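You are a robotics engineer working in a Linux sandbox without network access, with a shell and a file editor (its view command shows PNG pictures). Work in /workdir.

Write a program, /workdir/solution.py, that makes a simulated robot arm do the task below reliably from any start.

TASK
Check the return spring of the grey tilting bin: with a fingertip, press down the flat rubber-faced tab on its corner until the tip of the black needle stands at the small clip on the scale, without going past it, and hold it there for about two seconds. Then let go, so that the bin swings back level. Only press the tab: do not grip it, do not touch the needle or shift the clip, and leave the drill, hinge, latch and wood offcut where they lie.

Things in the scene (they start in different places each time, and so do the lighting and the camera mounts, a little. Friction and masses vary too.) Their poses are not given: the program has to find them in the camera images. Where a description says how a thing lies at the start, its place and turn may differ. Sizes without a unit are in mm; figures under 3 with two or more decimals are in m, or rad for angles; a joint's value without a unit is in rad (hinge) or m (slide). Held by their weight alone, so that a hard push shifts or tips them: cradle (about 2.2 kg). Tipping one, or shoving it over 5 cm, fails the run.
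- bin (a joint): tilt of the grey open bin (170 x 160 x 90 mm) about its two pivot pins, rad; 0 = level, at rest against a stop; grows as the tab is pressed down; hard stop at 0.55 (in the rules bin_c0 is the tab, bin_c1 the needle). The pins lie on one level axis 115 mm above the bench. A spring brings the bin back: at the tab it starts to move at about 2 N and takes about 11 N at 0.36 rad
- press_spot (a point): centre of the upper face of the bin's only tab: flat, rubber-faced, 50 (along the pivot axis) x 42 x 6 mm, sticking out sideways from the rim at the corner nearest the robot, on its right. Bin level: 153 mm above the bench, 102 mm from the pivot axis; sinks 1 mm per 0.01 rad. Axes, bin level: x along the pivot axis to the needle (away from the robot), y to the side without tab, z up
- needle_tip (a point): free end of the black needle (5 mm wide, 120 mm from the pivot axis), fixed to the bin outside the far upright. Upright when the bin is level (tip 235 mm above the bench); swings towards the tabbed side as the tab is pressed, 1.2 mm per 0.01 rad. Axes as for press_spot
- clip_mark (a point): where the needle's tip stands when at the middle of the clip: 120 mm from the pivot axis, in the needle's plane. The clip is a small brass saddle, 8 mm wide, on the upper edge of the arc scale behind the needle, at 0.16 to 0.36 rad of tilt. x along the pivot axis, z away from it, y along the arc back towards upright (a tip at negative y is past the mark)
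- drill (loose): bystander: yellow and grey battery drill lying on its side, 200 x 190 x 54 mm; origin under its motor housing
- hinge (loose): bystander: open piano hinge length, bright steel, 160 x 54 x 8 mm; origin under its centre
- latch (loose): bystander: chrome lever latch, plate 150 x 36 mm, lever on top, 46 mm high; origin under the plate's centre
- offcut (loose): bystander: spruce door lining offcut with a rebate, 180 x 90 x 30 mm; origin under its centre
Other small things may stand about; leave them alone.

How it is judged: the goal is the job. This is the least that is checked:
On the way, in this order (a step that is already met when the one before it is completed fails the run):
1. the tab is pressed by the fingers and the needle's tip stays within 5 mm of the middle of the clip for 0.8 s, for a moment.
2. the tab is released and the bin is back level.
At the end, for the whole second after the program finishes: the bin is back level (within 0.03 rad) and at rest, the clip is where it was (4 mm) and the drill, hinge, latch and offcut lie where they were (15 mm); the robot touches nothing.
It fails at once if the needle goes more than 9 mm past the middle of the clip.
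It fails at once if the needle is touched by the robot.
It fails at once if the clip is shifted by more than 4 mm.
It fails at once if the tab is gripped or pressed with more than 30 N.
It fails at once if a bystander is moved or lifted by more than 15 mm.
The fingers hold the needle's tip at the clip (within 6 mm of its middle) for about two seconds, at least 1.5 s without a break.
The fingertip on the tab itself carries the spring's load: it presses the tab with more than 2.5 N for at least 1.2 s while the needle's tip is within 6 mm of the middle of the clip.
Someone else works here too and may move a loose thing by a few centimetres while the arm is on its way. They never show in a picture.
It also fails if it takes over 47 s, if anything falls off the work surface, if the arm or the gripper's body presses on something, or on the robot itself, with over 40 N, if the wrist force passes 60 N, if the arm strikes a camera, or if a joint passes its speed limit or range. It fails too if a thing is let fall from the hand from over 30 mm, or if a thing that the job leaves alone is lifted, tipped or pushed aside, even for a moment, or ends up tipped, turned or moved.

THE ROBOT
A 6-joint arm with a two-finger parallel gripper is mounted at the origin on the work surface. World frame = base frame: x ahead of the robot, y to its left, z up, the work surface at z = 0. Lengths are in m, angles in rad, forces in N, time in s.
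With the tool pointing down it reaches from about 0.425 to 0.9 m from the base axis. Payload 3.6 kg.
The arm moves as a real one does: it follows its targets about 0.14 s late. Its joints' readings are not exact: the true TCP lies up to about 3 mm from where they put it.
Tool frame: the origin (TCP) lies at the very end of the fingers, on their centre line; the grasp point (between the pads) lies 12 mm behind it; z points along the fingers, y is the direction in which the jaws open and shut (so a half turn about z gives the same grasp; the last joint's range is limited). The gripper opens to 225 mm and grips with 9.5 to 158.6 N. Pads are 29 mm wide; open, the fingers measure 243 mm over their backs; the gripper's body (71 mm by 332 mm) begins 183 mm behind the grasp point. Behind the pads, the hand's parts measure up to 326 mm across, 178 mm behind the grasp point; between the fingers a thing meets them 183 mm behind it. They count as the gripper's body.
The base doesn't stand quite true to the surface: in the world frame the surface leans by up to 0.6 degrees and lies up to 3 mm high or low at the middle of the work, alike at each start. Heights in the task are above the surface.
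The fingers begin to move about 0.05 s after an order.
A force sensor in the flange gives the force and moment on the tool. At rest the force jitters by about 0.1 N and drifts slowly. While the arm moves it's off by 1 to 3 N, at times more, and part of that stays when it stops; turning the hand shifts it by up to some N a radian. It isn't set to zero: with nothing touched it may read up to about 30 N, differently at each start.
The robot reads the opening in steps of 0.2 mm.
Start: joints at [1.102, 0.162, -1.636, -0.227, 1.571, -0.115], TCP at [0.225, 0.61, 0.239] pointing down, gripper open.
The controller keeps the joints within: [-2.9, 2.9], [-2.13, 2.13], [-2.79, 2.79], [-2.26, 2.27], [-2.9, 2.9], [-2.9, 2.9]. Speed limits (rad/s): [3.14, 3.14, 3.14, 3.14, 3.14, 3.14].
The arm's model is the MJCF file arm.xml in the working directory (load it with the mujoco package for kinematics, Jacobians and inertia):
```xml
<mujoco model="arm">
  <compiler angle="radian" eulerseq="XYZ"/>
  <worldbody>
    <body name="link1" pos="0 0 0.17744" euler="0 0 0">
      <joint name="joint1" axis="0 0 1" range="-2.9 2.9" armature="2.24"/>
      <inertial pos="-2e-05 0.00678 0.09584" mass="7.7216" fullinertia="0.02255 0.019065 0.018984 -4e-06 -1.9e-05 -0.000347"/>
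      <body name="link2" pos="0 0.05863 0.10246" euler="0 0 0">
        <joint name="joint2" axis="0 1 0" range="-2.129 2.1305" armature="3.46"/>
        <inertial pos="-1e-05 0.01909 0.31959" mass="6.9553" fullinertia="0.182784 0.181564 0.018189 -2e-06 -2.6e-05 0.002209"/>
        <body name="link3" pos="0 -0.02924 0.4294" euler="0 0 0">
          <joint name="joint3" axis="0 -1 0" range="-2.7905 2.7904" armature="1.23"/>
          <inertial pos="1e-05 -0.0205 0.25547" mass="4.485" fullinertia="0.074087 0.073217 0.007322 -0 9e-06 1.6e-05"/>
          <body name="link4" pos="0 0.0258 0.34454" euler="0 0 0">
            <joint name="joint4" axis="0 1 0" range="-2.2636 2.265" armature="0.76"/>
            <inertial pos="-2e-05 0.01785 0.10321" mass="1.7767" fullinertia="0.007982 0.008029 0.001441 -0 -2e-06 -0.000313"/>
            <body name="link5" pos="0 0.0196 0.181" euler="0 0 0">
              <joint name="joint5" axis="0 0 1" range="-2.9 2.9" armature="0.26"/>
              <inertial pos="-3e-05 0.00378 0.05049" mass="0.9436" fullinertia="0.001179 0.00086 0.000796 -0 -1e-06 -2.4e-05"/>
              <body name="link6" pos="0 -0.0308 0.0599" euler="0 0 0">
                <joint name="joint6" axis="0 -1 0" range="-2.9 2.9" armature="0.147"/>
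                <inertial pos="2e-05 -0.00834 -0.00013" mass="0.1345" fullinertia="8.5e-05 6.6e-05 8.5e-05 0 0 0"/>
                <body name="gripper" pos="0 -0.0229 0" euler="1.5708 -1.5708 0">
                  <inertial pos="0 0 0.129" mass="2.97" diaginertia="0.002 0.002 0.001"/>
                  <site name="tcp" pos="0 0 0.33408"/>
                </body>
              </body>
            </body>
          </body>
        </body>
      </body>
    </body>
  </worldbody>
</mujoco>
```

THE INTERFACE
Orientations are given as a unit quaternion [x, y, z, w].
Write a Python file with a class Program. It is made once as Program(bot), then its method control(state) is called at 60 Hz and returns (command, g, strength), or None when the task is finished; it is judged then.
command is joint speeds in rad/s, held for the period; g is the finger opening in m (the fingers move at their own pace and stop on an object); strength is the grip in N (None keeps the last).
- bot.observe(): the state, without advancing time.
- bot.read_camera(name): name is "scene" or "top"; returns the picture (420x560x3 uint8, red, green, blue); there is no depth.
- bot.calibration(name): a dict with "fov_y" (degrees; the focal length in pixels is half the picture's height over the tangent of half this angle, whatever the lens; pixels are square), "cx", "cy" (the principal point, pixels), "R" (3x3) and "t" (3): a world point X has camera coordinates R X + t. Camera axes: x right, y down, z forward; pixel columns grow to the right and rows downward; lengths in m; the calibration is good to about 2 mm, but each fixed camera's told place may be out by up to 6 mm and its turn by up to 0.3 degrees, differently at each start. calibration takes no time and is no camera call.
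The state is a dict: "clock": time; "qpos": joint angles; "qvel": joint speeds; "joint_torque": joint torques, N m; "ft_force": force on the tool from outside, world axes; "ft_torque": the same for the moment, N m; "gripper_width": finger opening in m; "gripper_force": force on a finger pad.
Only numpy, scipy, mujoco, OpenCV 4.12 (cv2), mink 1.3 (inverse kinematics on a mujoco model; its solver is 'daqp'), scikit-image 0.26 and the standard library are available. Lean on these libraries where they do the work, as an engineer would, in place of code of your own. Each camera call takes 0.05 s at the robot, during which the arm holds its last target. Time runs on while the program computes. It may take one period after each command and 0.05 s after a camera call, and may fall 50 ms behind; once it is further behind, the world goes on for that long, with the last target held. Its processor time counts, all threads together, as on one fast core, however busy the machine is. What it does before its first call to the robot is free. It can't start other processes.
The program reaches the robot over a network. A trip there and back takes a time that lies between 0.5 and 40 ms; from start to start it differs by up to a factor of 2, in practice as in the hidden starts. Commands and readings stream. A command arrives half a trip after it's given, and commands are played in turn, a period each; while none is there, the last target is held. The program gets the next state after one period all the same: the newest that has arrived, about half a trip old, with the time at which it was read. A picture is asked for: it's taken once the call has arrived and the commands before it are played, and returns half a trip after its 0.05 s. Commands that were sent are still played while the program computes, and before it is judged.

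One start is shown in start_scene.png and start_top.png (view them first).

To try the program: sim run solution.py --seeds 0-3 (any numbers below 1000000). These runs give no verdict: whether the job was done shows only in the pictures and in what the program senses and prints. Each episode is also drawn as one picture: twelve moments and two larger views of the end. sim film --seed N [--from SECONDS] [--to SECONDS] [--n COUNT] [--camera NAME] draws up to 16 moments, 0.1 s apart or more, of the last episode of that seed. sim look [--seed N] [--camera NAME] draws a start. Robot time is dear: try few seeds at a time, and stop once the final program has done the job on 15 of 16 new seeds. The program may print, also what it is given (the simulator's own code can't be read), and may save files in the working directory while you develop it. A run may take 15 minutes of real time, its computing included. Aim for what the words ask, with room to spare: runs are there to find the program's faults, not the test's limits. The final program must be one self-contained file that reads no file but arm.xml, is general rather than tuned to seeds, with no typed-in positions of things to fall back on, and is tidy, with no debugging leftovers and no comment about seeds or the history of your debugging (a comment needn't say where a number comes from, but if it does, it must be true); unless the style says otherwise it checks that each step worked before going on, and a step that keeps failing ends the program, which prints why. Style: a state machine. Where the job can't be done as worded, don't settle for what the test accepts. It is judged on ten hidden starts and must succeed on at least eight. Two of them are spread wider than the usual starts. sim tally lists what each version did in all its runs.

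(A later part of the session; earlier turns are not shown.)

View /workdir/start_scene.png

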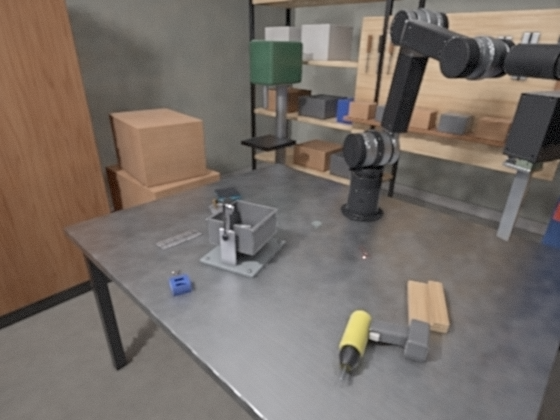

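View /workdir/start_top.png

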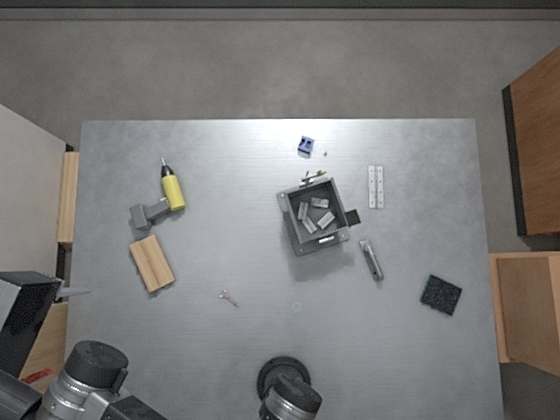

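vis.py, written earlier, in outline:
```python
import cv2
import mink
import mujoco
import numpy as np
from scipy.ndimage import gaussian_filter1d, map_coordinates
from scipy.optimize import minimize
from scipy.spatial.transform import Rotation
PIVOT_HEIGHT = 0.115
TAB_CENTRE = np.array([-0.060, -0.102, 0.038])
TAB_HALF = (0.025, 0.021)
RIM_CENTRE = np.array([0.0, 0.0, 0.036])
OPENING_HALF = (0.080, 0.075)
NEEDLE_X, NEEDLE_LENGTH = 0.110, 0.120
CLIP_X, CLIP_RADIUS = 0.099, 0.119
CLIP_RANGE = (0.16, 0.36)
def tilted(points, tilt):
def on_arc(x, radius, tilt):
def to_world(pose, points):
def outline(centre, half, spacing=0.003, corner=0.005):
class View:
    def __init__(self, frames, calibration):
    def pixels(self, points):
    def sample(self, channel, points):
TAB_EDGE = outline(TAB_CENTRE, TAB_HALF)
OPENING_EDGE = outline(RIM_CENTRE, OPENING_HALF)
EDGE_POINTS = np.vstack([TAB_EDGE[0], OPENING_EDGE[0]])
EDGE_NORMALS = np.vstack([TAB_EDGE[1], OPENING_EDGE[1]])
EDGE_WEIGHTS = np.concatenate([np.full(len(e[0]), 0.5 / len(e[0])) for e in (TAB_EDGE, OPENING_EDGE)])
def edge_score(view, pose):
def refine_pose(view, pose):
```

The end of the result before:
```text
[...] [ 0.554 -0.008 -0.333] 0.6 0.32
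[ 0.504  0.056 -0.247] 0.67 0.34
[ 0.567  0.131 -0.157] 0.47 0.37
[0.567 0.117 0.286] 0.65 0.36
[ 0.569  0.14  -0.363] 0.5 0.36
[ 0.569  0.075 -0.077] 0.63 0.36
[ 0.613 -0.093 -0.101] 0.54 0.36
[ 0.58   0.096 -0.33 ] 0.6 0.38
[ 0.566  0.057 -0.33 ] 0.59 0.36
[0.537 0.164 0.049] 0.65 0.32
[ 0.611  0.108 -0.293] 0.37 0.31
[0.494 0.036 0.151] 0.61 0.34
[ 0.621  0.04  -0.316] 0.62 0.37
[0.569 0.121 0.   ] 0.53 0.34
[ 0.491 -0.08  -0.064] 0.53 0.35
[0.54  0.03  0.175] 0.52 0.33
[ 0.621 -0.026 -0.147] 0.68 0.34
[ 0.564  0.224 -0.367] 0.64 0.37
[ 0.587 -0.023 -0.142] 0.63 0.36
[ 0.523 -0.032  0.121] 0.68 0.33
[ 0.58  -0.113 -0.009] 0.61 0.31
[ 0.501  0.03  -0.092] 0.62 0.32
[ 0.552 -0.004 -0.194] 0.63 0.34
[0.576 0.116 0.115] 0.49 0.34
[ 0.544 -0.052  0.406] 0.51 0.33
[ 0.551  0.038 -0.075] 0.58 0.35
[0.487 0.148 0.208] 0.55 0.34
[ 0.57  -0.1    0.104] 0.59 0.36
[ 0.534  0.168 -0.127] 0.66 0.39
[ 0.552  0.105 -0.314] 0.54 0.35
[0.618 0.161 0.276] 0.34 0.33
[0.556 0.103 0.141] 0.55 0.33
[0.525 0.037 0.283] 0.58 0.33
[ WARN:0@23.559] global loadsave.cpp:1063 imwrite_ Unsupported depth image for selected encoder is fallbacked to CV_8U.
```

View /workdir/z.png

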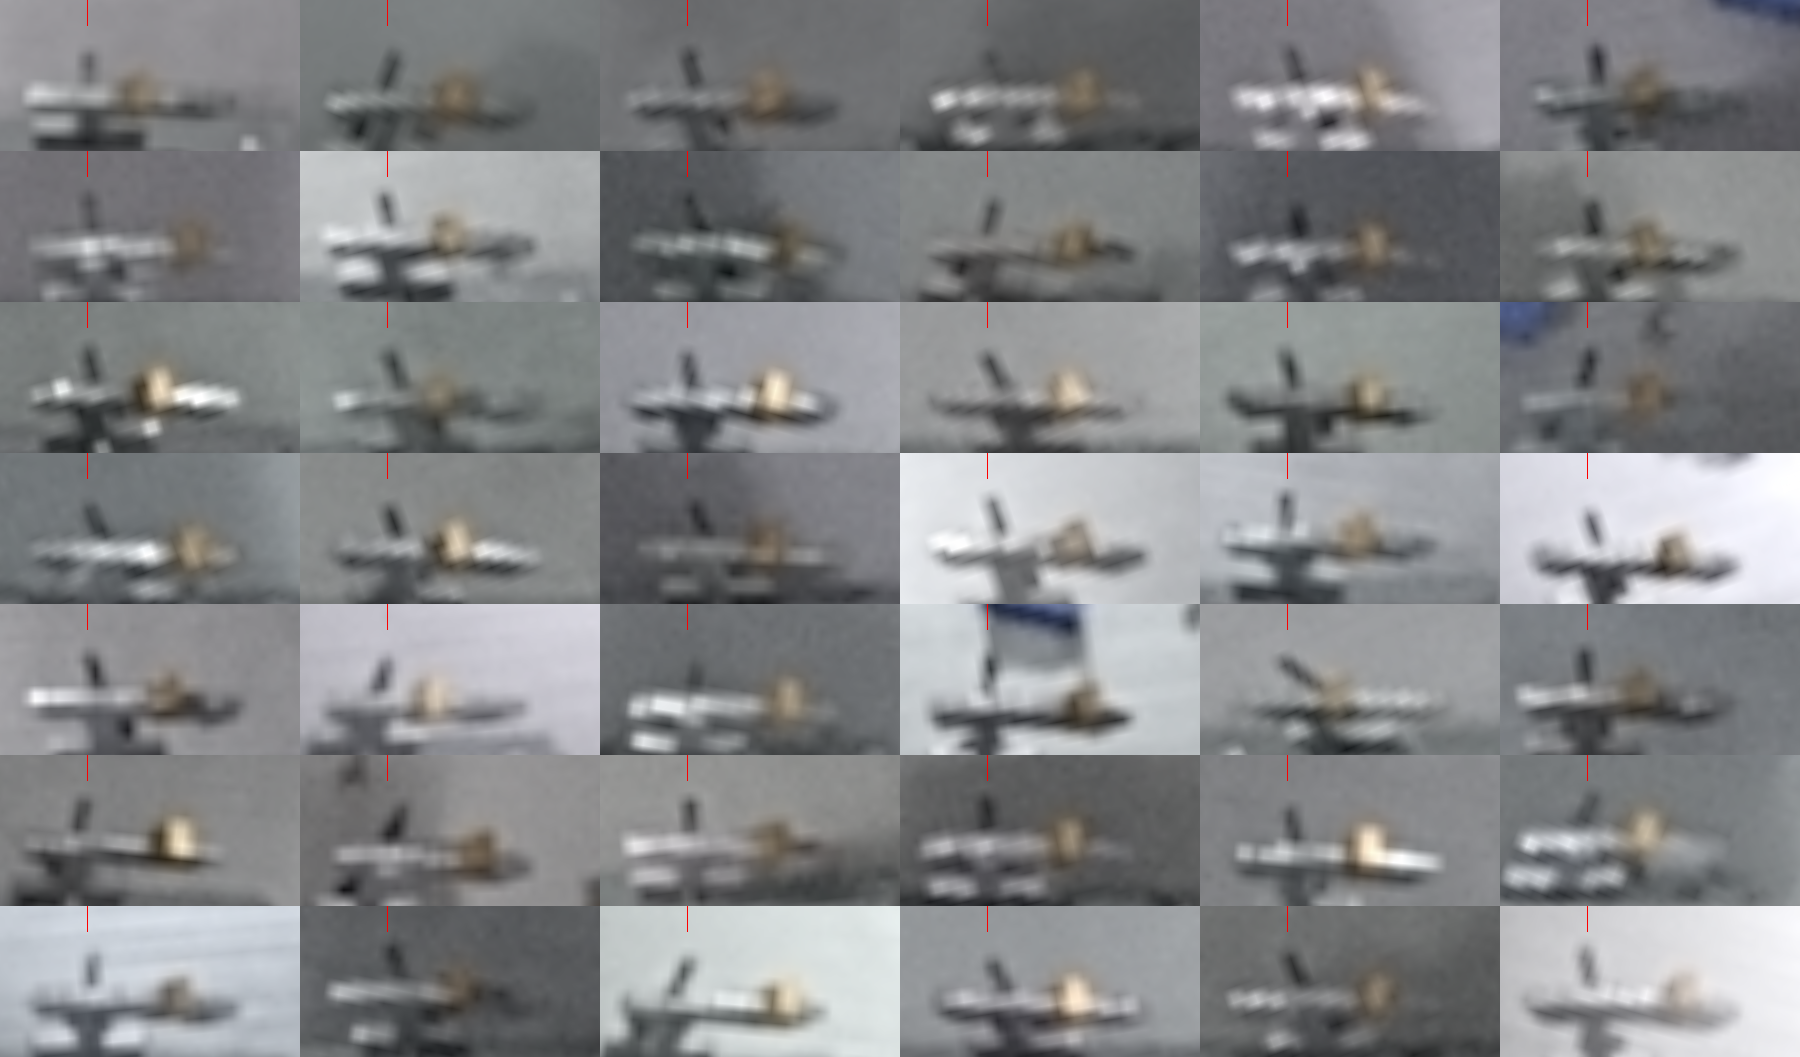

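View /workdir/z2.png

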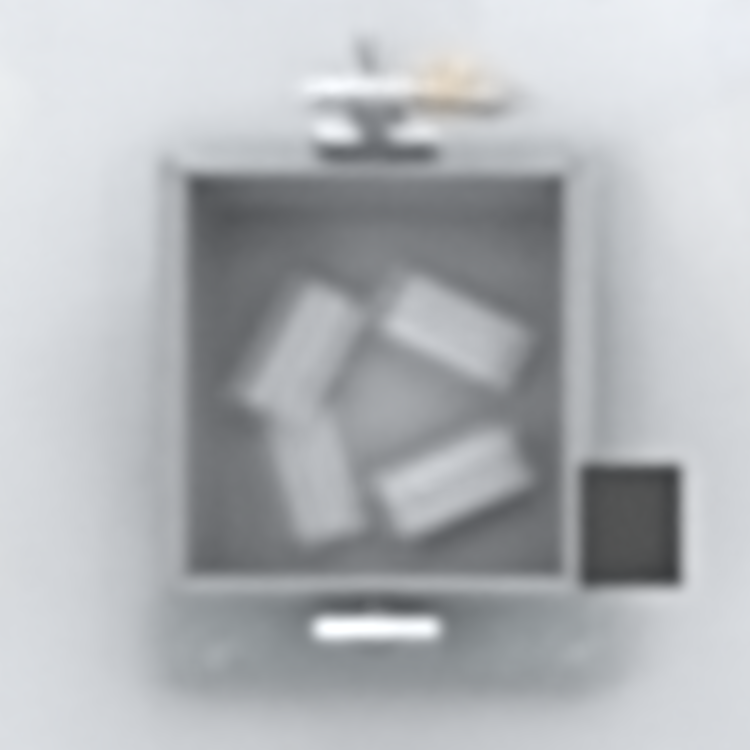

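```bash
cd /workdir; cat > arm.py <<'E'


PERIOD = 1 / 60


def smooth(s):
    """Minimum-jerk blend from 0 to 1."""
    return s ** 3 * (10 - 15 * s + 6 * s * s)


class Arm:
    """Keeps the joint target and turns tool poses into joint speeds."""

    MAX_SPEED = 1.8

    def __init__(self):
        model = mujoco.MjModel.from_xml_path("arm.xml")
        self.target = mink.Configuration(model)
        self.probe = mink.Configuration(model)
        self.task = mink.FrameTask("tcp", "site", position_cost=1.0, orientation_cost=0.3)
        self.limits = [mink.ConfigurationLimit(model, min_distance_from_limits=0.03),
                       mink.VelocityLimit(model, {model.joint(i).name: self.MAX_SPEED
                                                  for i in range(model.njnt)})]

    def tool_pose(self, q):
        self.probe.update(q)
        pose = self.probe.get_transform_frame_to_world("tcp", "site")
        return pose.translation(), Rotation.from_matrix(pose.rotation().as_matrix())

    def step_to(self, position, turn):
        self.task.set_target(mink.SE3.from_rotation_and_translation(
            mink.SO3.from_matrix(turn.as_matrix()), position))
        speed = mink.solve_ik(self.target, [self.task], PERIOD, "daqp", damping=1e-6, limits=self.limits)
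        self.target.integrate_inplace(speed, PERIOD)
        return speed
E
cat > exp.py <<'E'

import pickle,time
def read_clip(view,pose):
    tilts=np.arange(0.02,0.52,0.004);xs=CLIP_X+np.arange(-.004,.0041,.002)
    w=view.sample(view.warmth,to_world(pose,on_arc(xs[:,None],CLIP_RADIUS,tilts))).mean(0)
    w=w-np.median(w);w=np.clip(w-.4*w.max(),0,None);return w@tilts/w.sum()
class Program:
    def __init__(s,bot):
        s.bot=bot;s.arm=Arm();s.g=s.run();s.log=[];s.pics=[];s.tag=''
    def control(s,st):
        s.st=st;s.log.append((s.tag,st,s.arm.target.q.copy()))
        v=next(s.g,None)
        if v is None:
            pickle.dump((s.log,s.pics,{n:s.bot.calibration(n) for n in('top','scene')},s.pose,s.clip),open('data/e%d.pk'%time.time_ns(),'wb'));return None
        return v,0.,20.
    def shot(s,tag):
        s.pics.append((tag,{n:[s.bot.read_camera(n) for _ in range(3)] for n in('top','scene')},s.st))
    def wait(s,T):
        for _ in range(int(T*60)): yield np.zeros(6)
    def move(s,p,R,T):
        p0,R0=s.arm.tool_pose(s.arm.target.q);w=(R*R0.inv()).as_rotvec();n=int(T*60)
        a=[np.array([np.hypot(*x[:2]),np.arctan2(x[1],x[0]),x[2]]) for x in(p0,p)]
        for i in range(1,n+1):
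            u=smooth(i/n);r,t,z=a[0]+u*(a[1]-a[0])
            yield s.arm.step_to(np.array([r*np.cos(t),r*np.sin(t),z]),Rotation.from_rotvec(u*w)*R0)
    def run(s):
        s.arm.target.update(s.st['qpos']);s.shot('start')
        v=View(s.pics[0][1]['top'],s.bot.calibration('top'));s.pose,sc=search_rig(v);s.clip=read_clip(v,s.pose);print(s.pose,sc,s.clip)
        p0,R0=s.arm.tool_pose(s.st['qpos']);print(R0.as_matrix().round(2))
        c=[Rotation.from_euler('z',s.pose[2])*Rotation.from_euler('x',np.pi-.06)*Rotation.from_euler('z',k) for k in(0,np.pi)]
        az=np.arctan2(s.pose[1],s.pose[0])-np.arctan2(p0[1],p0[0])
        R=min(c,key=lambda R:(R*(Rotation.from_euler('z',az)*R0).inv()).magnitude())
        P=lambda t,h=0:to_world(s.pose,tilted(TAB_CENTRE,t)+[0,-.009,h])
        s.tag='go';yield from s.move(p0+[0,0,.09],R0,.8)
        yield from s.move(P(0,.17),R,2.5)
        yield from s.move(P(0,.018),R,1.3);s.tag='hover';yield from s.wait(.5);s.shot('hover');yield from s.wait(.3);print(s.st['qpos'])
        s.tag='down';F0=np.mean([l[1]['ft_force'] for l in s.log[-15:]],0)
        for h in np.arange(.018,-.012,-.01/60):
            yield s.arm.step_to(P(0,h),R)
            if s.st['ft_force'][2]-F0[2]>2.5:break
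        h0=s.arm.tool_pose(s.st['qpos'])[0][2]-P(0)[2]+.002;print('h',h,h0);t0=(h0-h)/.102
        for t1 in (.5*s.clip,.75*s.clip,s.clip-.02):
            s.tag='press'
            for i in range(1,61):yield s.arm.step_to(P(t0+(t1-t0)*smooth(i/60),h0),R)
            t0=t1;s.tag='still';yield from s.wait(.5);s.shot(t1);print(t1,s.st['ft_force']-F0)
        s.tag='up'
        for i in range(1,91):yield s.arm.step_to(P(t0*(1-smooth(i/90)),h0),R)
        yield from s.move(P(0,.04),R,.7);yield from s.wait(.5);s.shot('end')
E
cat vis.py arm.py exp.py > e1.py; sim run e1.py --seeds 1-3
```

```text
seed 1: ran (18.84 s, 0.42 s of it while the program computed)
  peaks (forces smoothed over 0.04 s; joint_speed as a share of its limit): {'wrist_N': 10.17, 'joint_speed': 0.32}
  printed:
    [0.60068154 0.02484096 0.36212874] 0.5864266907675578 0.2295577940548934
    [[ 0.35  0.94 -0.  ]
     [ 0.94 -0.35 -0.  ]
     [-0.   -0.   -1.  ]]
    [-0.26507767  0.06856836 -1.98008039 -0.51416277  1.5217039  -0.62750822]
    h -0.0033333333333332056 0.000803756638311252
    0.1147788970274467 [3.39279174 2.62254209 4.68802034]
    0.17216834554117005 [3.82273037 1.30747244 6.02151621]
    0.20955779405489341 [3.39965733 1.24797576 7.49145808]
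seed 2: ran (18.97 s, 0.47 s of it while the program computed)
  peaks (forces smoothed over 0.04 s; joint_speed as a share of its limit): {'wrist_N': 10.32, 'joint_speed': 0.3}
  printed:
    [ 0.59318487  0.05039279 -0.32653719] 0.6013977243295073 0.27160545492838245
    [[ 0.35  0.94 -0.  ]
     [ 0.94 -0.35 -0.  ]
     [-0.   -0.   -1.  ]]
    [-0.17408092 -0.11720788 -2.12514153 -0.42903453  1.51163303  0.15258019]
    h -0.003666666666666537 0.0004411045582722022
    0.13580272746419123 [3.30186323 1.60415248 3.97742866]
    0.20370409119628685 [2.7420391  0.80315996 5.95697812]
    0.25160545492838243 [1.384009   0.47524258 7.1762733 ]
seed 3: ran (18.66 s, 0.4 s of it while the program computed)
  peaks (forces smoothed over 0.04 s; joint_speed as a share of its limit): {'wrist_N': 6.56, 'joint_speed': 0.34}
  printed:
    [0.48138653 0.02708234 0.06122783] 0.6087372142255711 0.1745940089646233
    [[ 0.35  0.94 -0.  ]
     [ 0.94 -0.35 -0.  ]
     [-0.   -0.   -1.  ]]
    [-0.32323034 -0.31373656 -2.28871786 -0.4277202   1.51463408 -0.38511907]
    h -0.0038333333333332026 0.00018234755686516273
    0.08729700448231165 [0.18224905 2.57770847 2.74665811]
    0.13094550672346747 [-0.23906589  2.34818451  3.43117168]
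    0.1545940089646233 [0.58804735 2.51957727 3.78412801]
seed 1 drawn, picture: /workdir/pics/film_7_1.png
seed 2 drawn, picture: /workdir/pics/film_7_2.png
seed 3 drawn, picture: /workdir/pics/film_7_3.png
3 run
```

```bash
cd /workdir; cat > t2.py <<'E'
from vis import *
import pickle,glob,sys
exec(open('arm.py').read())
import matplotlib
E
python -c "import matplotlib" ; cat > t2.py <<'E'
from vis import *
import pickle,glob,sys
exec(open('arm.py').read())
rows=[];rs=[];big=[];arm=Arm()
for f in sorted(glob.glob('data/e*.pk')):
    log,pics,cal,p,clip=pickle.load(open(f,'rb'));T=[];S=[]
    for tag,fr,st in pics:
        v=View(fr['top'],cal['top']);rgb=np.mean(fr['top'],0)
        G=np.stack(np.broadcast_arrays(np.arange(.135,.035,-.0004)[:,None],np.arange(.035,-.085,-.0004)[None],.118),-1)
        T.append(np.dstack([v.sample(rgb[...,k],to_world(p,G)) for k in(2,1,0)]).astype('uint8'))
        v=View(fr['scene'],cal['scene']);x,y=v.pixels(to_world(p,np.zeros(3))).astype(int)
        S.append(cv2.resize(np.mean(fr['scene'],0)[y-55:y+45,x-50:x+50,::-1].astype('uint8'),None,fx=3,fy=3,interpolation=cv2.INTER_CUBIC))
    rows+=[np.hstack(T),np.hstack(S)];big.append(np.vstack([pics[4][1][n][0][...,::-1] for n in('top','scene')]))
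    F0=[l[1]['ft_force'] for l in log if l[0]=='hover'][-1]
    print(f,clip)
    for i,(t,st,q) in enumerate(log):
        if t in('down','hover') and i%5==0 or t in('press','still','up') and i%20==0:
            a=arm.tool_pose(st['qpos'])[0];b=arm.tool_pose(q)[0]
            if f==sorted(glob.glob('data/e*.pk'))[0]:print(t,round(st['clock'],2),(a*1e3).round(1),((b-a)*1e3).round(1),(st['ft_force']-F0).round(2),st['gripper_width'],round(st['gripper_force'],1))
cv2.imwrite('z.png',np.vstack(rows));cv2.imwrite('z2.png',np.hstack(big))
E
python t2.py
```

View /workdir/z.png

View /workdir/z2.png

View /workdir/pics/film_7_2.png

```text
data/e1799217443793450927.pk 0.27160545492838245
hover 5.46 [500.7 -35.4 174.6] [ 0.  -0.1 -3.6] [ 0.33 -0.5  -1.32] 0.00048000000000000007 0.0
hover 5.54 [500.9 -35.4 173.1] [-0.2 -0.1 -2.1] [-0.2  -0.57 -0.57] 0.00048000000000000007 0.0
hover 5.62 [501.1 -35.4 172.5] [-0.3 -0.1 -1.5] [ 0.32 -0.61 -0.28] 0.00048000000000000007 0.0
hover 5.71 [501.1 -35.4 172.1] [-0.4 -0.1 -1.1] [ 0.63 -0.76  0.05] 0.00048000000000000007 0.0
hover 5.79 [501.1 -35.4 171.8] [-0.4 -0.  -0.8] [ 0.34 -0.56 -0.22] 0.00048000000000000007 0.0
hover 5.88 [501.1 -35.4 171.6] [-0.4 -0.  -0.6] [ 0.28 -0.63  0.14] 0.00048000000000000007 0.0
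hover 6.37 [501.1 -35.4 171.5] [-0.4 -0.1 -0.5] [ 0.39 -0.56  0.22] 0.00048000000000000007 0.0
hover 6.45 [501.1 -35.4 171.4] [-0.4 -0.1 -0.4] [ 0.25 -0.67  0.26] 0.00048000000000000007 0.0
hover 6.53 [501.1 -35.4 171.5] [-0.4 -0.1 -0.5] [ 0.57 -0.62  0.16] 0.00048000000000000007 0.0
down 6.62 [501.1 -35.6 171.5] [-0.3  0.1 -0.5] [ 0.21 -0.67 -0.1 ] 0.00048000000000000007 0.0
down 6.7 [501.  -36.  171.5] [-0.3  0.5 -1.3] [ 0.61 -0.72  0.01] 0.00048000000000000007 0.0
down 6.78 [501.2 -36.  171.4] [-0.4  0.5 -2. ] [ 0.67 -0.64  0.68] 0.00048000000000000007 0.0
down 6.87 [501.1 -36.  170.5] [-0.3  0.5 -2. ] [ 0.72 -0.57  0.26] 0.00048000000000000007 0.0
down 6.95 [501.  -36.  169.5] [-0.3  0.5 -1.9] [ 0.62 -0.36 -0.34] 0.00048000000000000007 0.0
down 7.03 [501.  -36.  168.7] [-0.3  0.5 -1.9] [ 0.31 -0.38 -0.04] 0.00048000000000000007 0.0
down 7.12 [501.  -36.  167.9] [-0.3  0.5 -1.9] [ 0.47 -0.68 -0.04] 0.00048000000000000007 0.0
down 7.2 [501.  -36.  167.1] [-0.3  0.5 -1.9] [ 0.07 -0.71  0.16] 0.00048000000000000007 0.0
down 7.28 [501.  -36.  166.3] [-0.3  0.5 -1.9] [-0.34 -0.66  0.18] 0.00048000000000000007 0.0
down 7.37 [501.  -36.  165.4] [-0.3  0.5 -1.9] [-0.11 -0.1  -0.12] 0.00048000000000000007 0.0
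down 7.45 [501.  -36.  164.6] [-0.3  0.5 -2. ] [ 0.23 -0.36 -0.36] 0.00048000000000000007 0.0
down 7.53 [501.  -36.  163.8] [-0.3  0.5 -2. ] [ 0.43 -0.68 -0.11] 0.00048000000000000007 0.0
down 7.62 [501.1 -36.  163. ] [-0.3  0.5 -2. ] [ 0.26 -0.81 -0.18] 0.00048000000000000007 0.0
down 7.7 [501.1 -36.  162.1] [-0.3  0.5 -2. ] [ 0.35 -0.38 -0.77] 0.00048000000000000007 0.0
down 7.78 [501.1 -36.  161.3] [-0.3  0.5 -2. ] [-0.14 -0.56 -0.69] 0.00048000000000000007 0.0
down 7.87 [501.1 -36.  160.5] [-0.3  0.5 -2. ] [-0.03 -0.48 -0.54] 0.00048000000000000007 0.0
down 7.95 [501.1 -36.  159.6] [-0.3  0.5 -2. ] [ 0.18 -0.82 -0.38] 0.00048000000000000007 0.0
down 8.03 [501.1 -36.  158.8] [-0.3  0.5 -2. ] [ 0.52 -0.69 -0.12] 0.00048000000000000007 0.0
down 8.12 [501.1 -36.  158. ] [-0.3  0.5 -2. ] [ 0.53 -0.35  0.06] 0.00048000000000000007 0.0
down 8.2 [501.1 -36.  157.1] [-0.3  0.5 -2. ] [ 0.69 -0.6  -0.08] 0.00048000000000000007 0.0
down 8.28 [501.1 -36.  156.3] [-0.3  0.5 -2. ] [ 0.33 -0.6  -0.28] 0.00048000000000000007 0.0
down 8.37 [501.1 -36.  155.5] [-0.3  0.5 -2. ] [ 0.3  -0.5  -0.33] 0.00048000000000000007 0.0
down 8.45 [501.1 -36.  154.6] [-0.3  0.5 -2. ] [ 1.08 -0.89 -0.55] 0.00048000000000000007 0.0
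down 8.53 [501.1 -36.  153.8] [-0.3  0.5 -2. ] [ 0.67 -0.58 -0.2 ] 0.00048000000000000007 0.0
down 8.62 [501.1 -36.  153. ] [-0.3  0.5 -2. ] [ 0.36 -1.2  -0.75] 0.00048000000000000007 0.0
down 8.7 [501.1 -36.  152.2] [-0.3  0.5 -2. ] [-0.66 -1.61  1.88] 0.00048000000000000007 1.1
down 8.78 [501.1 -36.1 151.4] [-0.4  0.6 -2.1] [-1.77 -3.99  2.62] 0.00048000000000000007 1.7
press 8.87 [501.2 -36.1 150.7] [-0.9 -0.7 -1.4] [-1.41 -5.56  3.64] 0.00048000000000000007 2.0
press 9.2 [500.9 -36.8 148.7] [-0.9 -1.1 -2.8] [ 2.56 -0.42  1.92] 0.00048000000000000007 1.3
press 9.53 [500.3 -38.4 143.1] [-0.8 -0.8 -2.8] [3.09 0.12 3.47] 0.00048000000000000007 1.7
still 9.87 [500.  -39.3 139.9] [-0.6 -0.2 -0.7] [3.53 1.52 3.96] 0.00048000000000000007 1.9
still 10.2 [499.9 -39.3 139.8] [-0.5 -0.2 -0.5] [3.43 0.78 4.2 ] 0.00048000000000000007 2.0
press 10.93 [499.8 -39.3 139.7] [-0.5 -0.3 -1.2] [ 4.59 -0.34  3.89] 0.00048000000000000007 2.1
press 11.27 [499.6 -39.9 136.9] [-0.5 -0.5 -2.4] [3.78 0.6  5.14] 0.00048000000000000007 2.4
press 11.6 [499.4 -40.6 133.2] [-0.5 -0.2 -1.1] [2.71 0.28 5.62] 0.00048000000000000007 2.9
still 11.93 [499.4 -40.7 132.4] [-0.4 -0.1 -0.4] [3.22 0.28 6.02] 0.00048000000000000007 2.9
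press 12.67 [499.4 -40.7 132.4] [-0.4 -0.1 -0.4] [2.78 0.02 5.86] 0.00048000000000000007 2.9
press 13.0 [499.4 -40.8 131.8] [-0.5 -0.3 -1.6] [ 2.65 -1.47  6.44] 0.00048000000000000007 3.3
press 13.33 [499.2 -41.2 129. ] [-0.5 -0.2 -1.6] [ 1.88 -0.16  7.08] 0.00048000000000000007 3.5
still 13.67 [499.2 -41.4 127.4] [-0.4 -0.  -0.5] [ 1.91 -0.27  7.39] 0.00048000000000000007 3.6
still 14.0 [499.2 -41.4 127.3] [-0.4 -0.  -0.5] [ 1.87 -0.42  7.18] 0.00048000000000000007 3.6
up 14.74 [499.2 -41.4 127.3] [-0.4  0.1  0.5] [ 1.8  -0.01  7.41] 0.00048000000000000007 3.6
up 15.07 [497.3 -41.  126.2] [1.9 0.7 8.7] [4.98 0.87 6.76] 0.00048000000000000007 3.4
up 15.41 [496.1 -40.8 133.8] [ 3.8  2.8 11.9] [3.38 2.79 4.94] 0.00048000000000000007 2.2
up 15.74 [498.2 -37.7 146.6] [2.4 1.9 5.9] [-3.12 -0.7   2.86] 0.00048000000000000007 1.6
up 16.07 [500.9 -35.6 153.3] [-0.2  0.1  0.7] [ 0.18 -0.24  0.09] 0.00048000000000000007 0.0
up 16.41 [500.9 -35.5 165.6] [-0.2  0.  14.5] [ 0.89 -0.83 -1.75] 0.00048000000000000007 0.0
up 16.74 [501.4 -35.6 191.9] [-0.7  0.1  1.1] [ 0.36 -1.25  0.5 ] 0.00048000000000000007 0.0
up 17.07 [501.  -35.5 193.3] [-0.2  0.  -0.3] [ 0.48 -1.3  -0.83] 0.00048000000000000007 0.0
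data/e1799217444007568254.pk 0.1745940089646233
data/e1799217444049373782.pk 0.2295577940548934
Traceback (most recent call last):
  File "<string>", line 1, in <module>
    import matplotlib
ModuleNotFoundError: No module named 'matplotlib'
```

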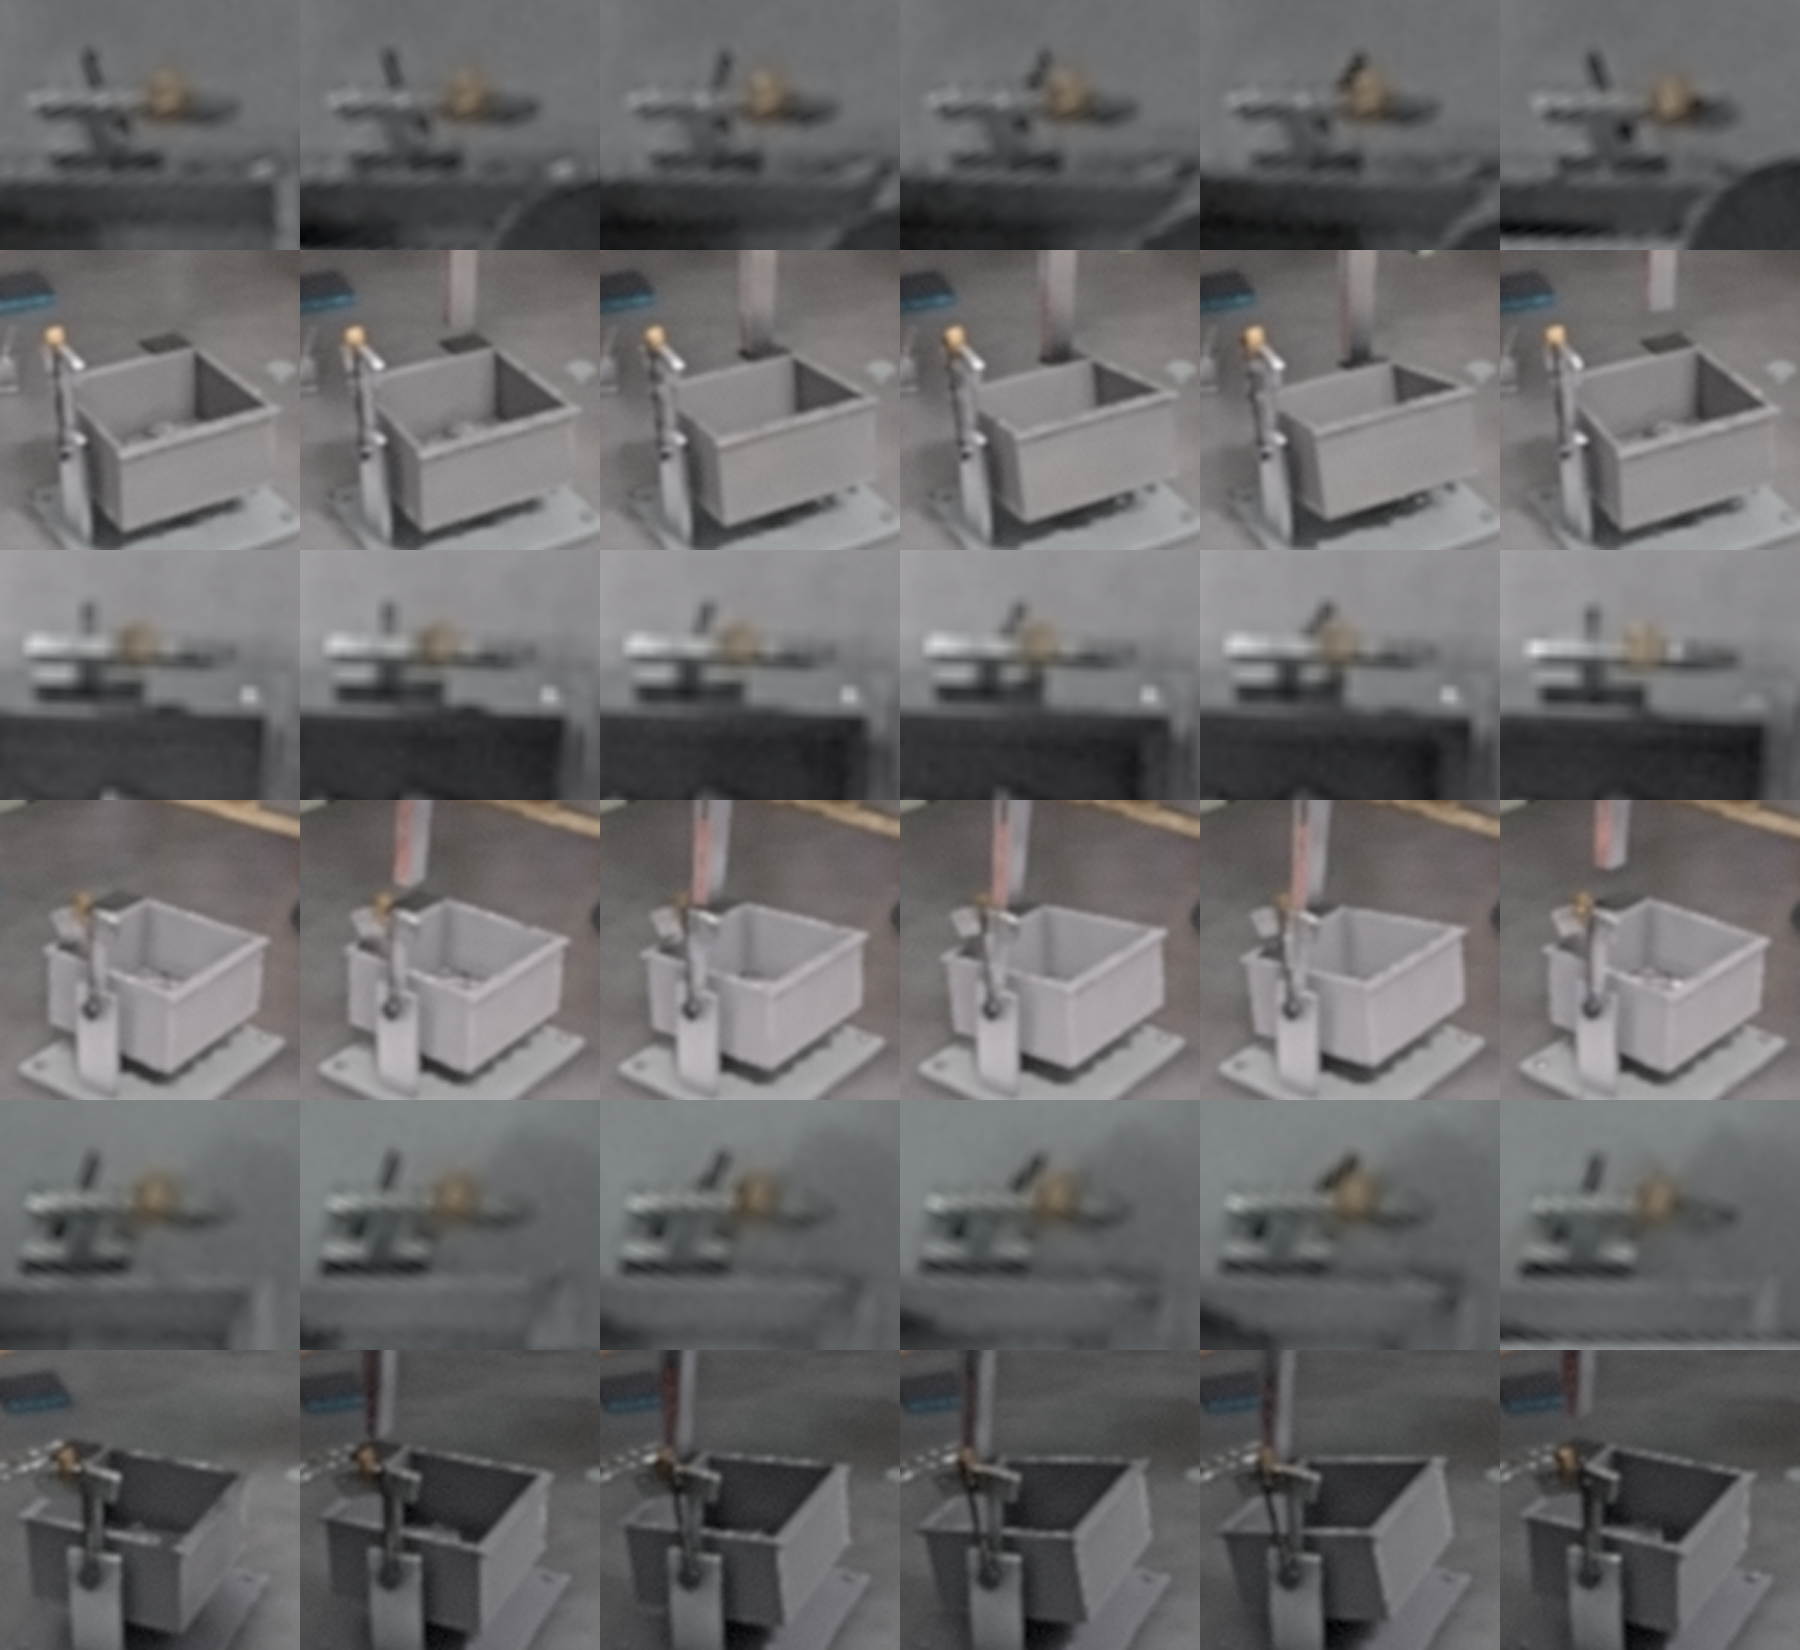

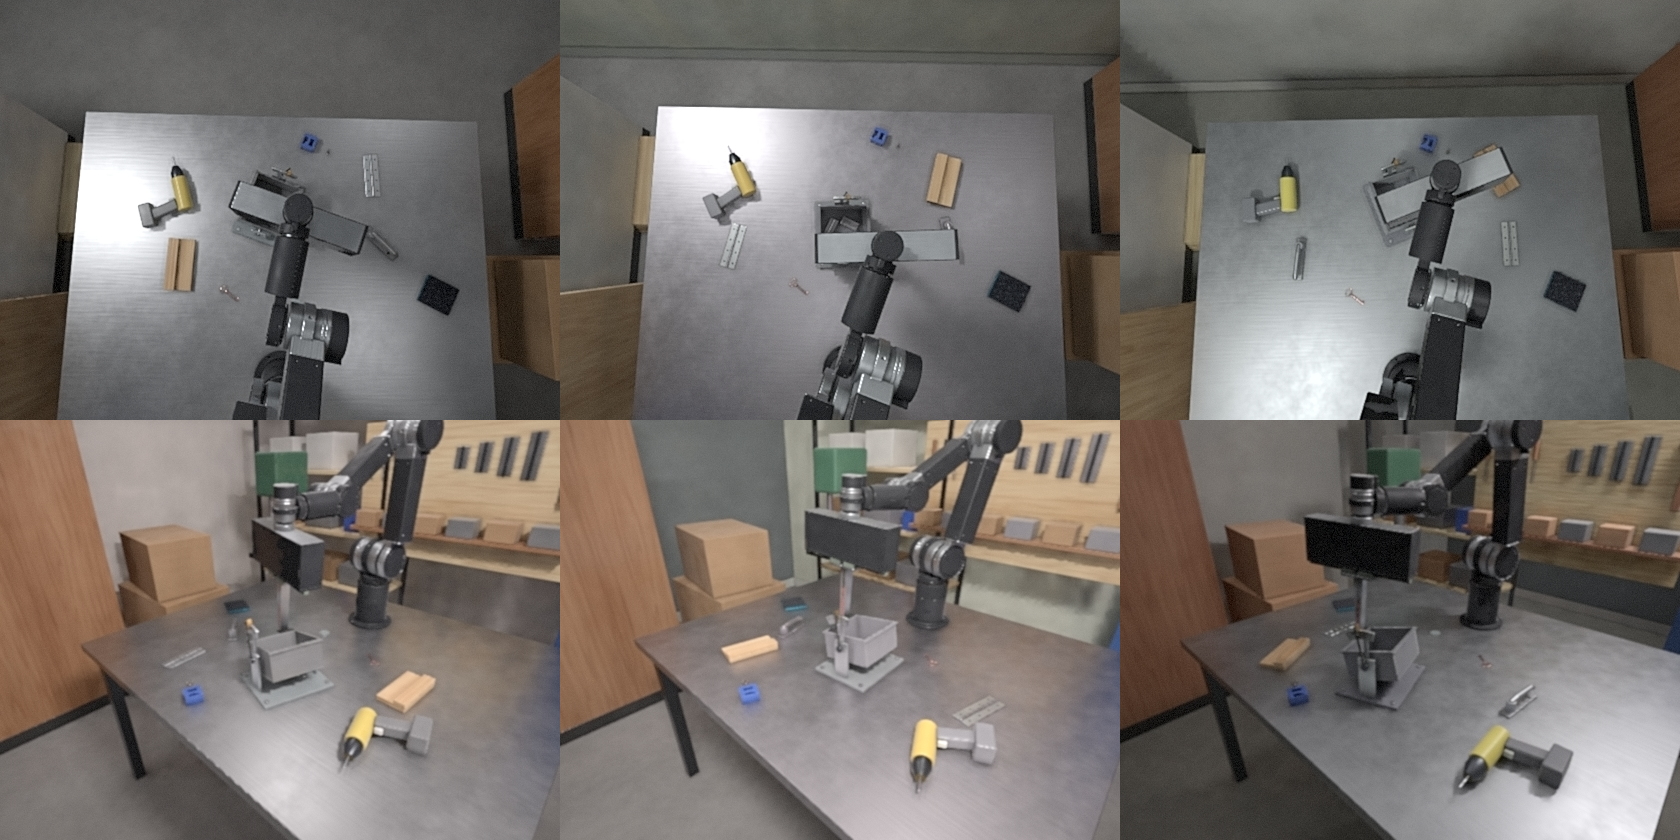

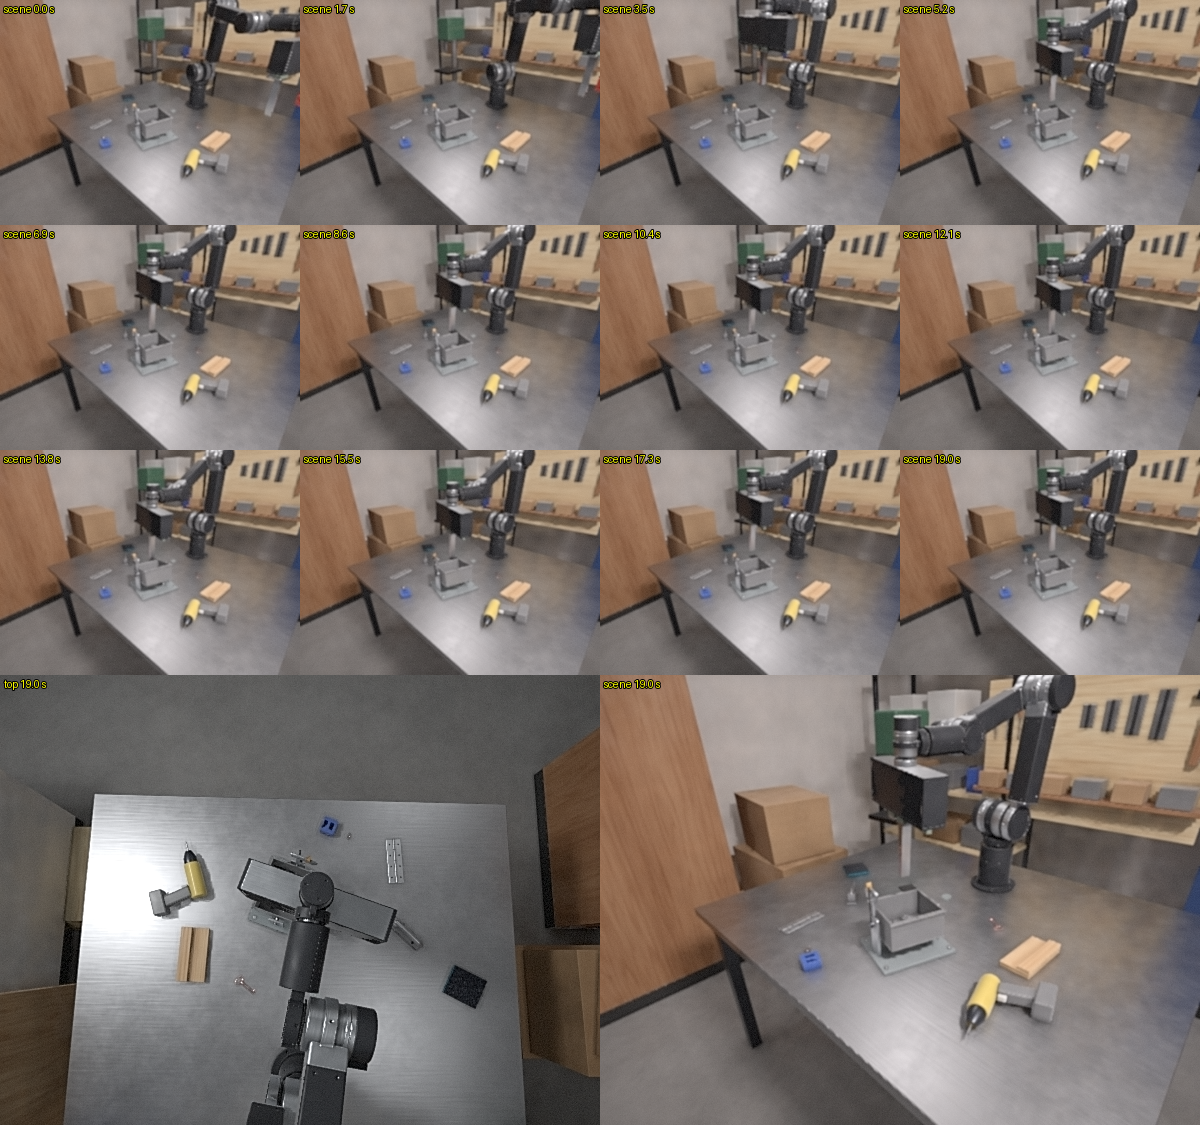

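```bash
cd /workdir; cat > t3.py <<'E'
from vis import *
import pickle,glob,sys
exec(open('arm.py').read())
arm=Arm()
def shift(a,b,c,h=12):
    x,y=np.array(c).astype(int);A=a[y-h:y+h,x-h:x+h].copy();B=b[y-h:y+h,x-h:x+h].copy()
    try:return cv2.findTransformECC(A,B,np.eye(2,3,dtype='f4'),cv2.MOTION_TRANSLATION,(3,50,1e-5),None,3)[1][:,2].round(2)
    except: return None
for f in sorted(glob.glob('data/e*.pk')):
    log,pics,cal,p,clip=pickle.load(open(f,'rb'))
    V=[View(fr['top'],cal['top']) for t,fr,s in pics];S=[View(fr['scene'],cal['scene']) for t,fr,s in pics]
    for v,s in zip(V[1:],S[1:]):
        print('top rig',shift(V[0].grey,v.grey,v.pixels(to_world(p,np.array([.1,-.01,.1]))),9),'blue',shift(V[0].grey,v.grey,(312,140)),'sponge',shift(V[0].grey,v.grey,(443,292),30),'drill',shift(V[0].grey,v.grey,(172,190),30),'| scene rig',shift(S[0].grey,s.grey,s.pixels(to_world(p,np.array([.11,0.06,-.1]))),12),'drill',shift(S[0].grey,s.grey,(370,330),30))
    print([shift(V[0].grey,cv2.cvtColor(x,cv2.COLOR_RGB2GRAY).astype('f4'),(172,190),30) for x in pics[0][1]['top']+pics[-1][1]['top']])
    U=[l for l in log if l[0]=='up']
    for t,st,q in U[:44:3]:print((arm.tool_pose(st['qpos'])[0]*1e3).round(1),(arm.tool_pose(q)[0]*1e3).round(1),((q-st['qpos'])*1e3).round(1),(st['ft_force']-U[-1][1]['ft_force']).round(1))
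E
python t3.py
```

```text
top rig [-0.02  0.  ] blue [0.03 0.  ] sponge [ 0.05 -0.3 ] drill [0.08 0.03] | scene rig [0.   0.01] drill [ 0.01 -0.01]
top rig [0.12 0.15] blue [0.01 0.  ] sponge [ 0.08 -0.24] drill [0.09 0.05] | scene rig [-0.06  0.04] drill [ 0.02 -0.01]
top rig [-0.01 -0.02] blue [0.02 0.  ] sponge [ 0.06 -0.2 ] drill [0.07 0.01] | scene rig [-0.06 -0.51] drill [ 0.02 -0.02]
top rig [-0.2  -0.02] blue [ 0.02 -0.02] sponge [ 0.03 -0.22] drill [0.08 0.01] | scene rig [-0.18 -0.46] drill [-0.   -0.01]
top rig [0.39 0.73] blue [ 0.02 -0.  ] sponge [ 0.02 -0.3 ] drill [0.06 0.03] | scene rig [-0.04 -0.47] drill [ 0.03 -0.01]
[array([-0.,  0.], dtype=float32), array([0.01, 0.  ], dtype=float32), array([-0.01,  0.  ], dtype=float32), array([0.08, 0.05], dtype=float32), array([0.08, 0.04], dtype=float32), array([0.08, 0.03], dtype=float32)]
[499.2 -41.4 127.3] [498.7 -41.4 126.9] [ 0.3  0.4 -0.5  0.2 -0.6 -0.1] [1.4 1.1 8. ]
[499.2 -41.4 127.3] [498.7 -41.4 126.9] [ 0.3  0.3 -0.5  0.3 -0.6 -0.1] [1.7 0.8 8. ]
[499.2 -41.4 127.3] [498.7 -41.4 127. ] [ 0.3  0.2 -0.3  0.6 -0.6 -0.1] [1.6 1.  8.3]
[499.2 -41.4 127.3] [498.8 -41.4 127.2] [ 0.4 -0.1  0.1  1.3 -0.6 -0. ] [1.7 1.2 8.1]
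[499.2 -41.4 127.3] [498.8 -41.3 127.5] [ 0.4 -0.7  0.9  2.6 -0.6  0. ] [1.6 1.2 8.1]
[499.2 -41.4 127.3] [498.8 -41.3 128. ] [ 0.5 -1.4  1.9  4.4 -0.6  0.2] [1.5 0.9 8.1]
[499.2 -41.4 127.3] [498.8 -41.2 128.7] [ 0.7 -2.5  3.3  6.8 -0.6  0.3] [1.5 1.1 7.9]
[499.2 -41.4 127.3] [498.8 -41.1 129.5] [ 0.9 -3.8  5.1  9.9 -0.6  0.5] [1.3 1.2 8.1]
[499.2 -41.4 127.3] [498.9 -41.  130.5] [ 1.2 -5.3  7.2 13.6 -0.6  0.8] [1.4 1.  8.2]
[499.2 -41.4 127.3] [498.9 -40.8 131.7] [ 1.5 -7.   9.7 17.8 -0.6  1.1] [1.5 1.1 8.3]
[498.8 -41.3 127.1] [499.  -40.6 133. ] [ 1.9 -8.9 12.5 21.4 -0.6  1.5] [6.3 0.8 9.2]
[497.6 -41.1 126.4] [499.1 -40.4 134.4] [  2.4 -11.   15.4  23.3  -0.7   2. ] [5.2 1.9 7.2]
[496.8 -40.9 126.3] [499.2 -40.1 136. ] [  3.  -12.9  17.2  24.3  -0.7   2.6] [4.6 2.5 6.5]
[496.5 -40.9 127. ] [499.3 -39.8 137.6] [  3.6 -13.8  18.3  25.4  -0.7   3.2] [3.9 2.1 7.3]
[496.5 -40.8 128.2] [499.4 -39.5 139.2] [  4.3 -14.3  19.1  26.2  -0.7   3.9] [4.8 3.  6.4]
top rig [-0.08 -0.04] blue [-0.02 -0.01] sponge [0.   0.05] drill [-0. -0.] | scene rig [ 0.   -0.01] drill [ 0.01 -0.01]
top rig [0.11 0.05] blue [-0.02  0.  ] sponge [0.   0.07] drill [-0.   -0.01] | scene rig [-0.26 -0.65] drill [ 0.01 -0.01]
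top rig [-0.09 -0.02] blue [-0.01  0.02] sponge [-0.02  0.09] drill [-0.   -0.01] | scene rig [-0.25 -0.45] drill [ 0.01 -0.02]
top rig [-0.13 -0.02] blue [0. 0.] sponge [-0.02  0.12] drill [ 0.   -0.01] | scene rig [-0.45 -0.41] drill [ 0.01 -0.01]
top rig [0.05 0.57] blue [-0.    0.01] sponge [-0.  0.] drill [-0.   -0.01] | scene rig [-0.75 -0.45] drill [ 0.01 -0.01]
[array([-0.  , -0.01], dtype=float32), array([-0., -0.], dtype=float32), array([-0., -0.], dtype=float32), array([ 0., -0.], dtype=float32), array([-0.01, -0.02], dtype=float32), array([-0.01, -0.02], dtype=float32)]
[429.  -92.1 137.5] [428.6 -92.  137. ] [ 0.   0.4 -0.4  0.3 -0.2  0.1] [1.4 2.4 4.5]
[429.  -92.1 137.5] [428.6 -92.  137. ] [ 0.   0.3 -0.4  0.4 -0.2  0.1] [1.6 2.  4.6]
[429.  -92.1 137.5] [428.6 -92.  137.1] [ 0.   0.2 -0.3  0.6 -0.2  0.1] [1.8 2.3 4.5]
[429.  -92.1 137.5] [428.6 -92.  137.2] [ 0.1  0.   0.   1.1 -0.2  0.1] [1.6 2.1 4.7]
[429.  -92.1 137.5] [428.6 -91.9 137.4] [ 0.2 -0.4  0.5  1.9 -0.2  0.2] [1.7 2.2 4.5]
[429.  -92.1 137.5] [428.6 -91.9 137.7] [ 0.3 -0.9  1.2  3.2 -0.2  0.4] [1.7 2.  4.5]
[429.  -92.1 137.5] [428.6 -91.8 138.1] [ 0.5 -1.7  2.1  4.8 -0.2  0.6] [1.8 2.3 4.2]
[429.  -92.1 137.5] [428.6 -91.7 138.6] [ 0.8 -2.6  3.2  6.9 -0.3  0.8] [1.9 2.3 4.5]
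[429.  -92.1 137.5] [428.5 -91.5 139.2] [ 1.1 -3.7  4.6  9.4 -0.3  1.1] [1.8 2.3 4.5]
[429.  -92.1 137.5] [428.5 -91.4 140. ] [ 1.4 -5.   6.2 12.3 -0.3  1.4] [1.7 2.4 4.5]
[428.6 -92.  137.2] [428.5 -91.2 140.7] [ 1.8 -6.5  7.9 14.5 -0.2  1.8] [ 3.4 -0.2  5.1]
[427.7 -91.8 136.6] [428.5 -91.  141.6] [ 2.3 -8.   9.9 15.6  0.2  2.3] [ 3.6 -0.8  5.5]
[426.6 -91.6 135.9] [428.5 -90.7 142.5] [ 2.8 -9.7 11.9 16.4  0.6  2.8] [ 3.5 -1.3  3.8]
[425.9 -91.4 136. ] [428.5 -90.5 143.5] [  3.4 -10.5  12.9  16.4   0.6   3.4] [ 3.1 -0.6  3.5]
[425.8 -91.3 137.1] [428.5 -90.2 144.5] [  4.  -10.3  12.5  15.7   0.6   4. ] [1.2 2.2 4. ]
top rig [-0.   -0.02] blue [0.27 0.3 ] sponge [ 0.21 -0.09] drill [-0.19 -0.02] | scene rig [-1.49 -0.67] drill [ 0.02 -0.03]
top rig [ 0.51 -0.15] blue [0.33 0.2 ] sponge [ 0.22 -0.06] drill [-0.2  -0.02] | scene rig [-1.62 -0.66] drill [ 0.   -0.02]
top rig [-0.19 -0.04] blue [0.33 0.18] sponge [ 0.24 -0.06] drill [-0.19 -0.02] | scene rig [-1.6  -0.77] drill [ 0.01 -0.02]
top rig [-0.33  0.02] blue [0.35 0.26] sponge [ 0.24 -0.05] drill [-0.22 -0.  ] | scene rig [-1.9  -0.75] drill [ 0.02 -0.02]
top rig [0.61 0.28] blue [0.13 0.02] sponge [ 0.18 -0.1 ] drill [-0.19 -0.  ] | scene rig [-1.69 -0.61] drill [ 0.02 -0.03]
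[array([-0.01, -0.  ], dtype=float32), array([-0.02,  0.  ], dtype=float32), array([ 0.  , -0.01], dtype=float32), array([-0.19, -0.01], dtype=float32), array([-0.21, -0.  ], dtype=float32), array([-0.21, -0.01], dtype=float32)]
[ 586.5 -105.7  132.5] [ 585.9 -105.5  131.8] [ 0.2  0.5 -0.6  0.5 -0.4 -0.9] [2.7 1.6 7.5]
[ 586.5 -105.7  132.5] [ 585.9 -105.5  131.8] [ 0.3  0.5 -0.6  0.6 -0.4 -0.9] [2.7 1.6 7.4]
[ 586.5 -105.7  132.5] [ 585.9 -105.5  131.8] [ 0.3  0.4 -0.5  0.8 -0.4 -0.9] [2.9 1.8 7.7]
[ 586.5 -105.7  132.5] [ 585.9 -105.5  132. ] [ 0.3  0.1 -0.2  1.4 -0.4 -0.9] [2.8 1.7 7.7]
[ 586.5 -105.7  132.5] [ 585.9 -105.4  132.3] [ 0.4 -0.3  0.2  2.3 -0.4 -0.8] [2.4 1.6 7.8]
[ 586.5 -105.7  132.5] [ 585.9 -105.4  132.7] [ 0.4 -1.   0.9  3.6 -0.4 -0.7] [2.7 1.6 7.5]
[ 586.5 -105.7  132.5] [ 585.8 -105.3  133.3] [ 0.6 -1.9  1.7  5.4 -0.4 -0.6] [2.8 1.5 7.6]
[ 586.5 -105.7  132.5] [ 585.8 -105.2  134. ] [ 0.7 -3.1  2.8  7.6 -0.5 -0.4] [2.7 1.9 7.6]
[ 586.5 -105.7  132.5] [ 585.7 -105.1  134.8] [ 0.9 -4.5  4.1 10.3 -0.5 -0.2] [2.8 1.4 7.5]
[ 586.5 -105.7  132.5] [ 585.7 -104.9  135.8] [ 1.2 -6.1  5.6 13.4 -0.5  0. ] [2.8 1.6 7.6]
[ 586.5 -105.7  132.5] [ 585.6 -104.7  136.8] [ 1.5 -7.9  7.3 16.9 -0.5  0.3] [2.8 1.5 8. ]
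[ 586.1 -105.6  132.3] [ 585.5 -104.5  138. ] [ 1.8 -9.8  9.1 19.6 -0.4  0.6] [ 5.9 -1.2  8.6]
[ 585.1 -105.4  131.6] [ 585.4 -104.2  139.3] [  2.2 -11.9  11.1  20.9  -0.4   1. ] [ 6.3 -3.6  8.3]
[ 583.9 -105.   131.2] [ 585.3 -103.9  140.6] [  2.6 -13.3  13.1  21.6  -0.4   1.5] [ 5.3 -2.1  7.6]
[ 583.2 -104.8  131.5] [ 585.2 -103.6  142. ] [  3.1 -14.1  14.2  22.   -0.5   1.9] [ 4.9 -2.1  7. ]
```

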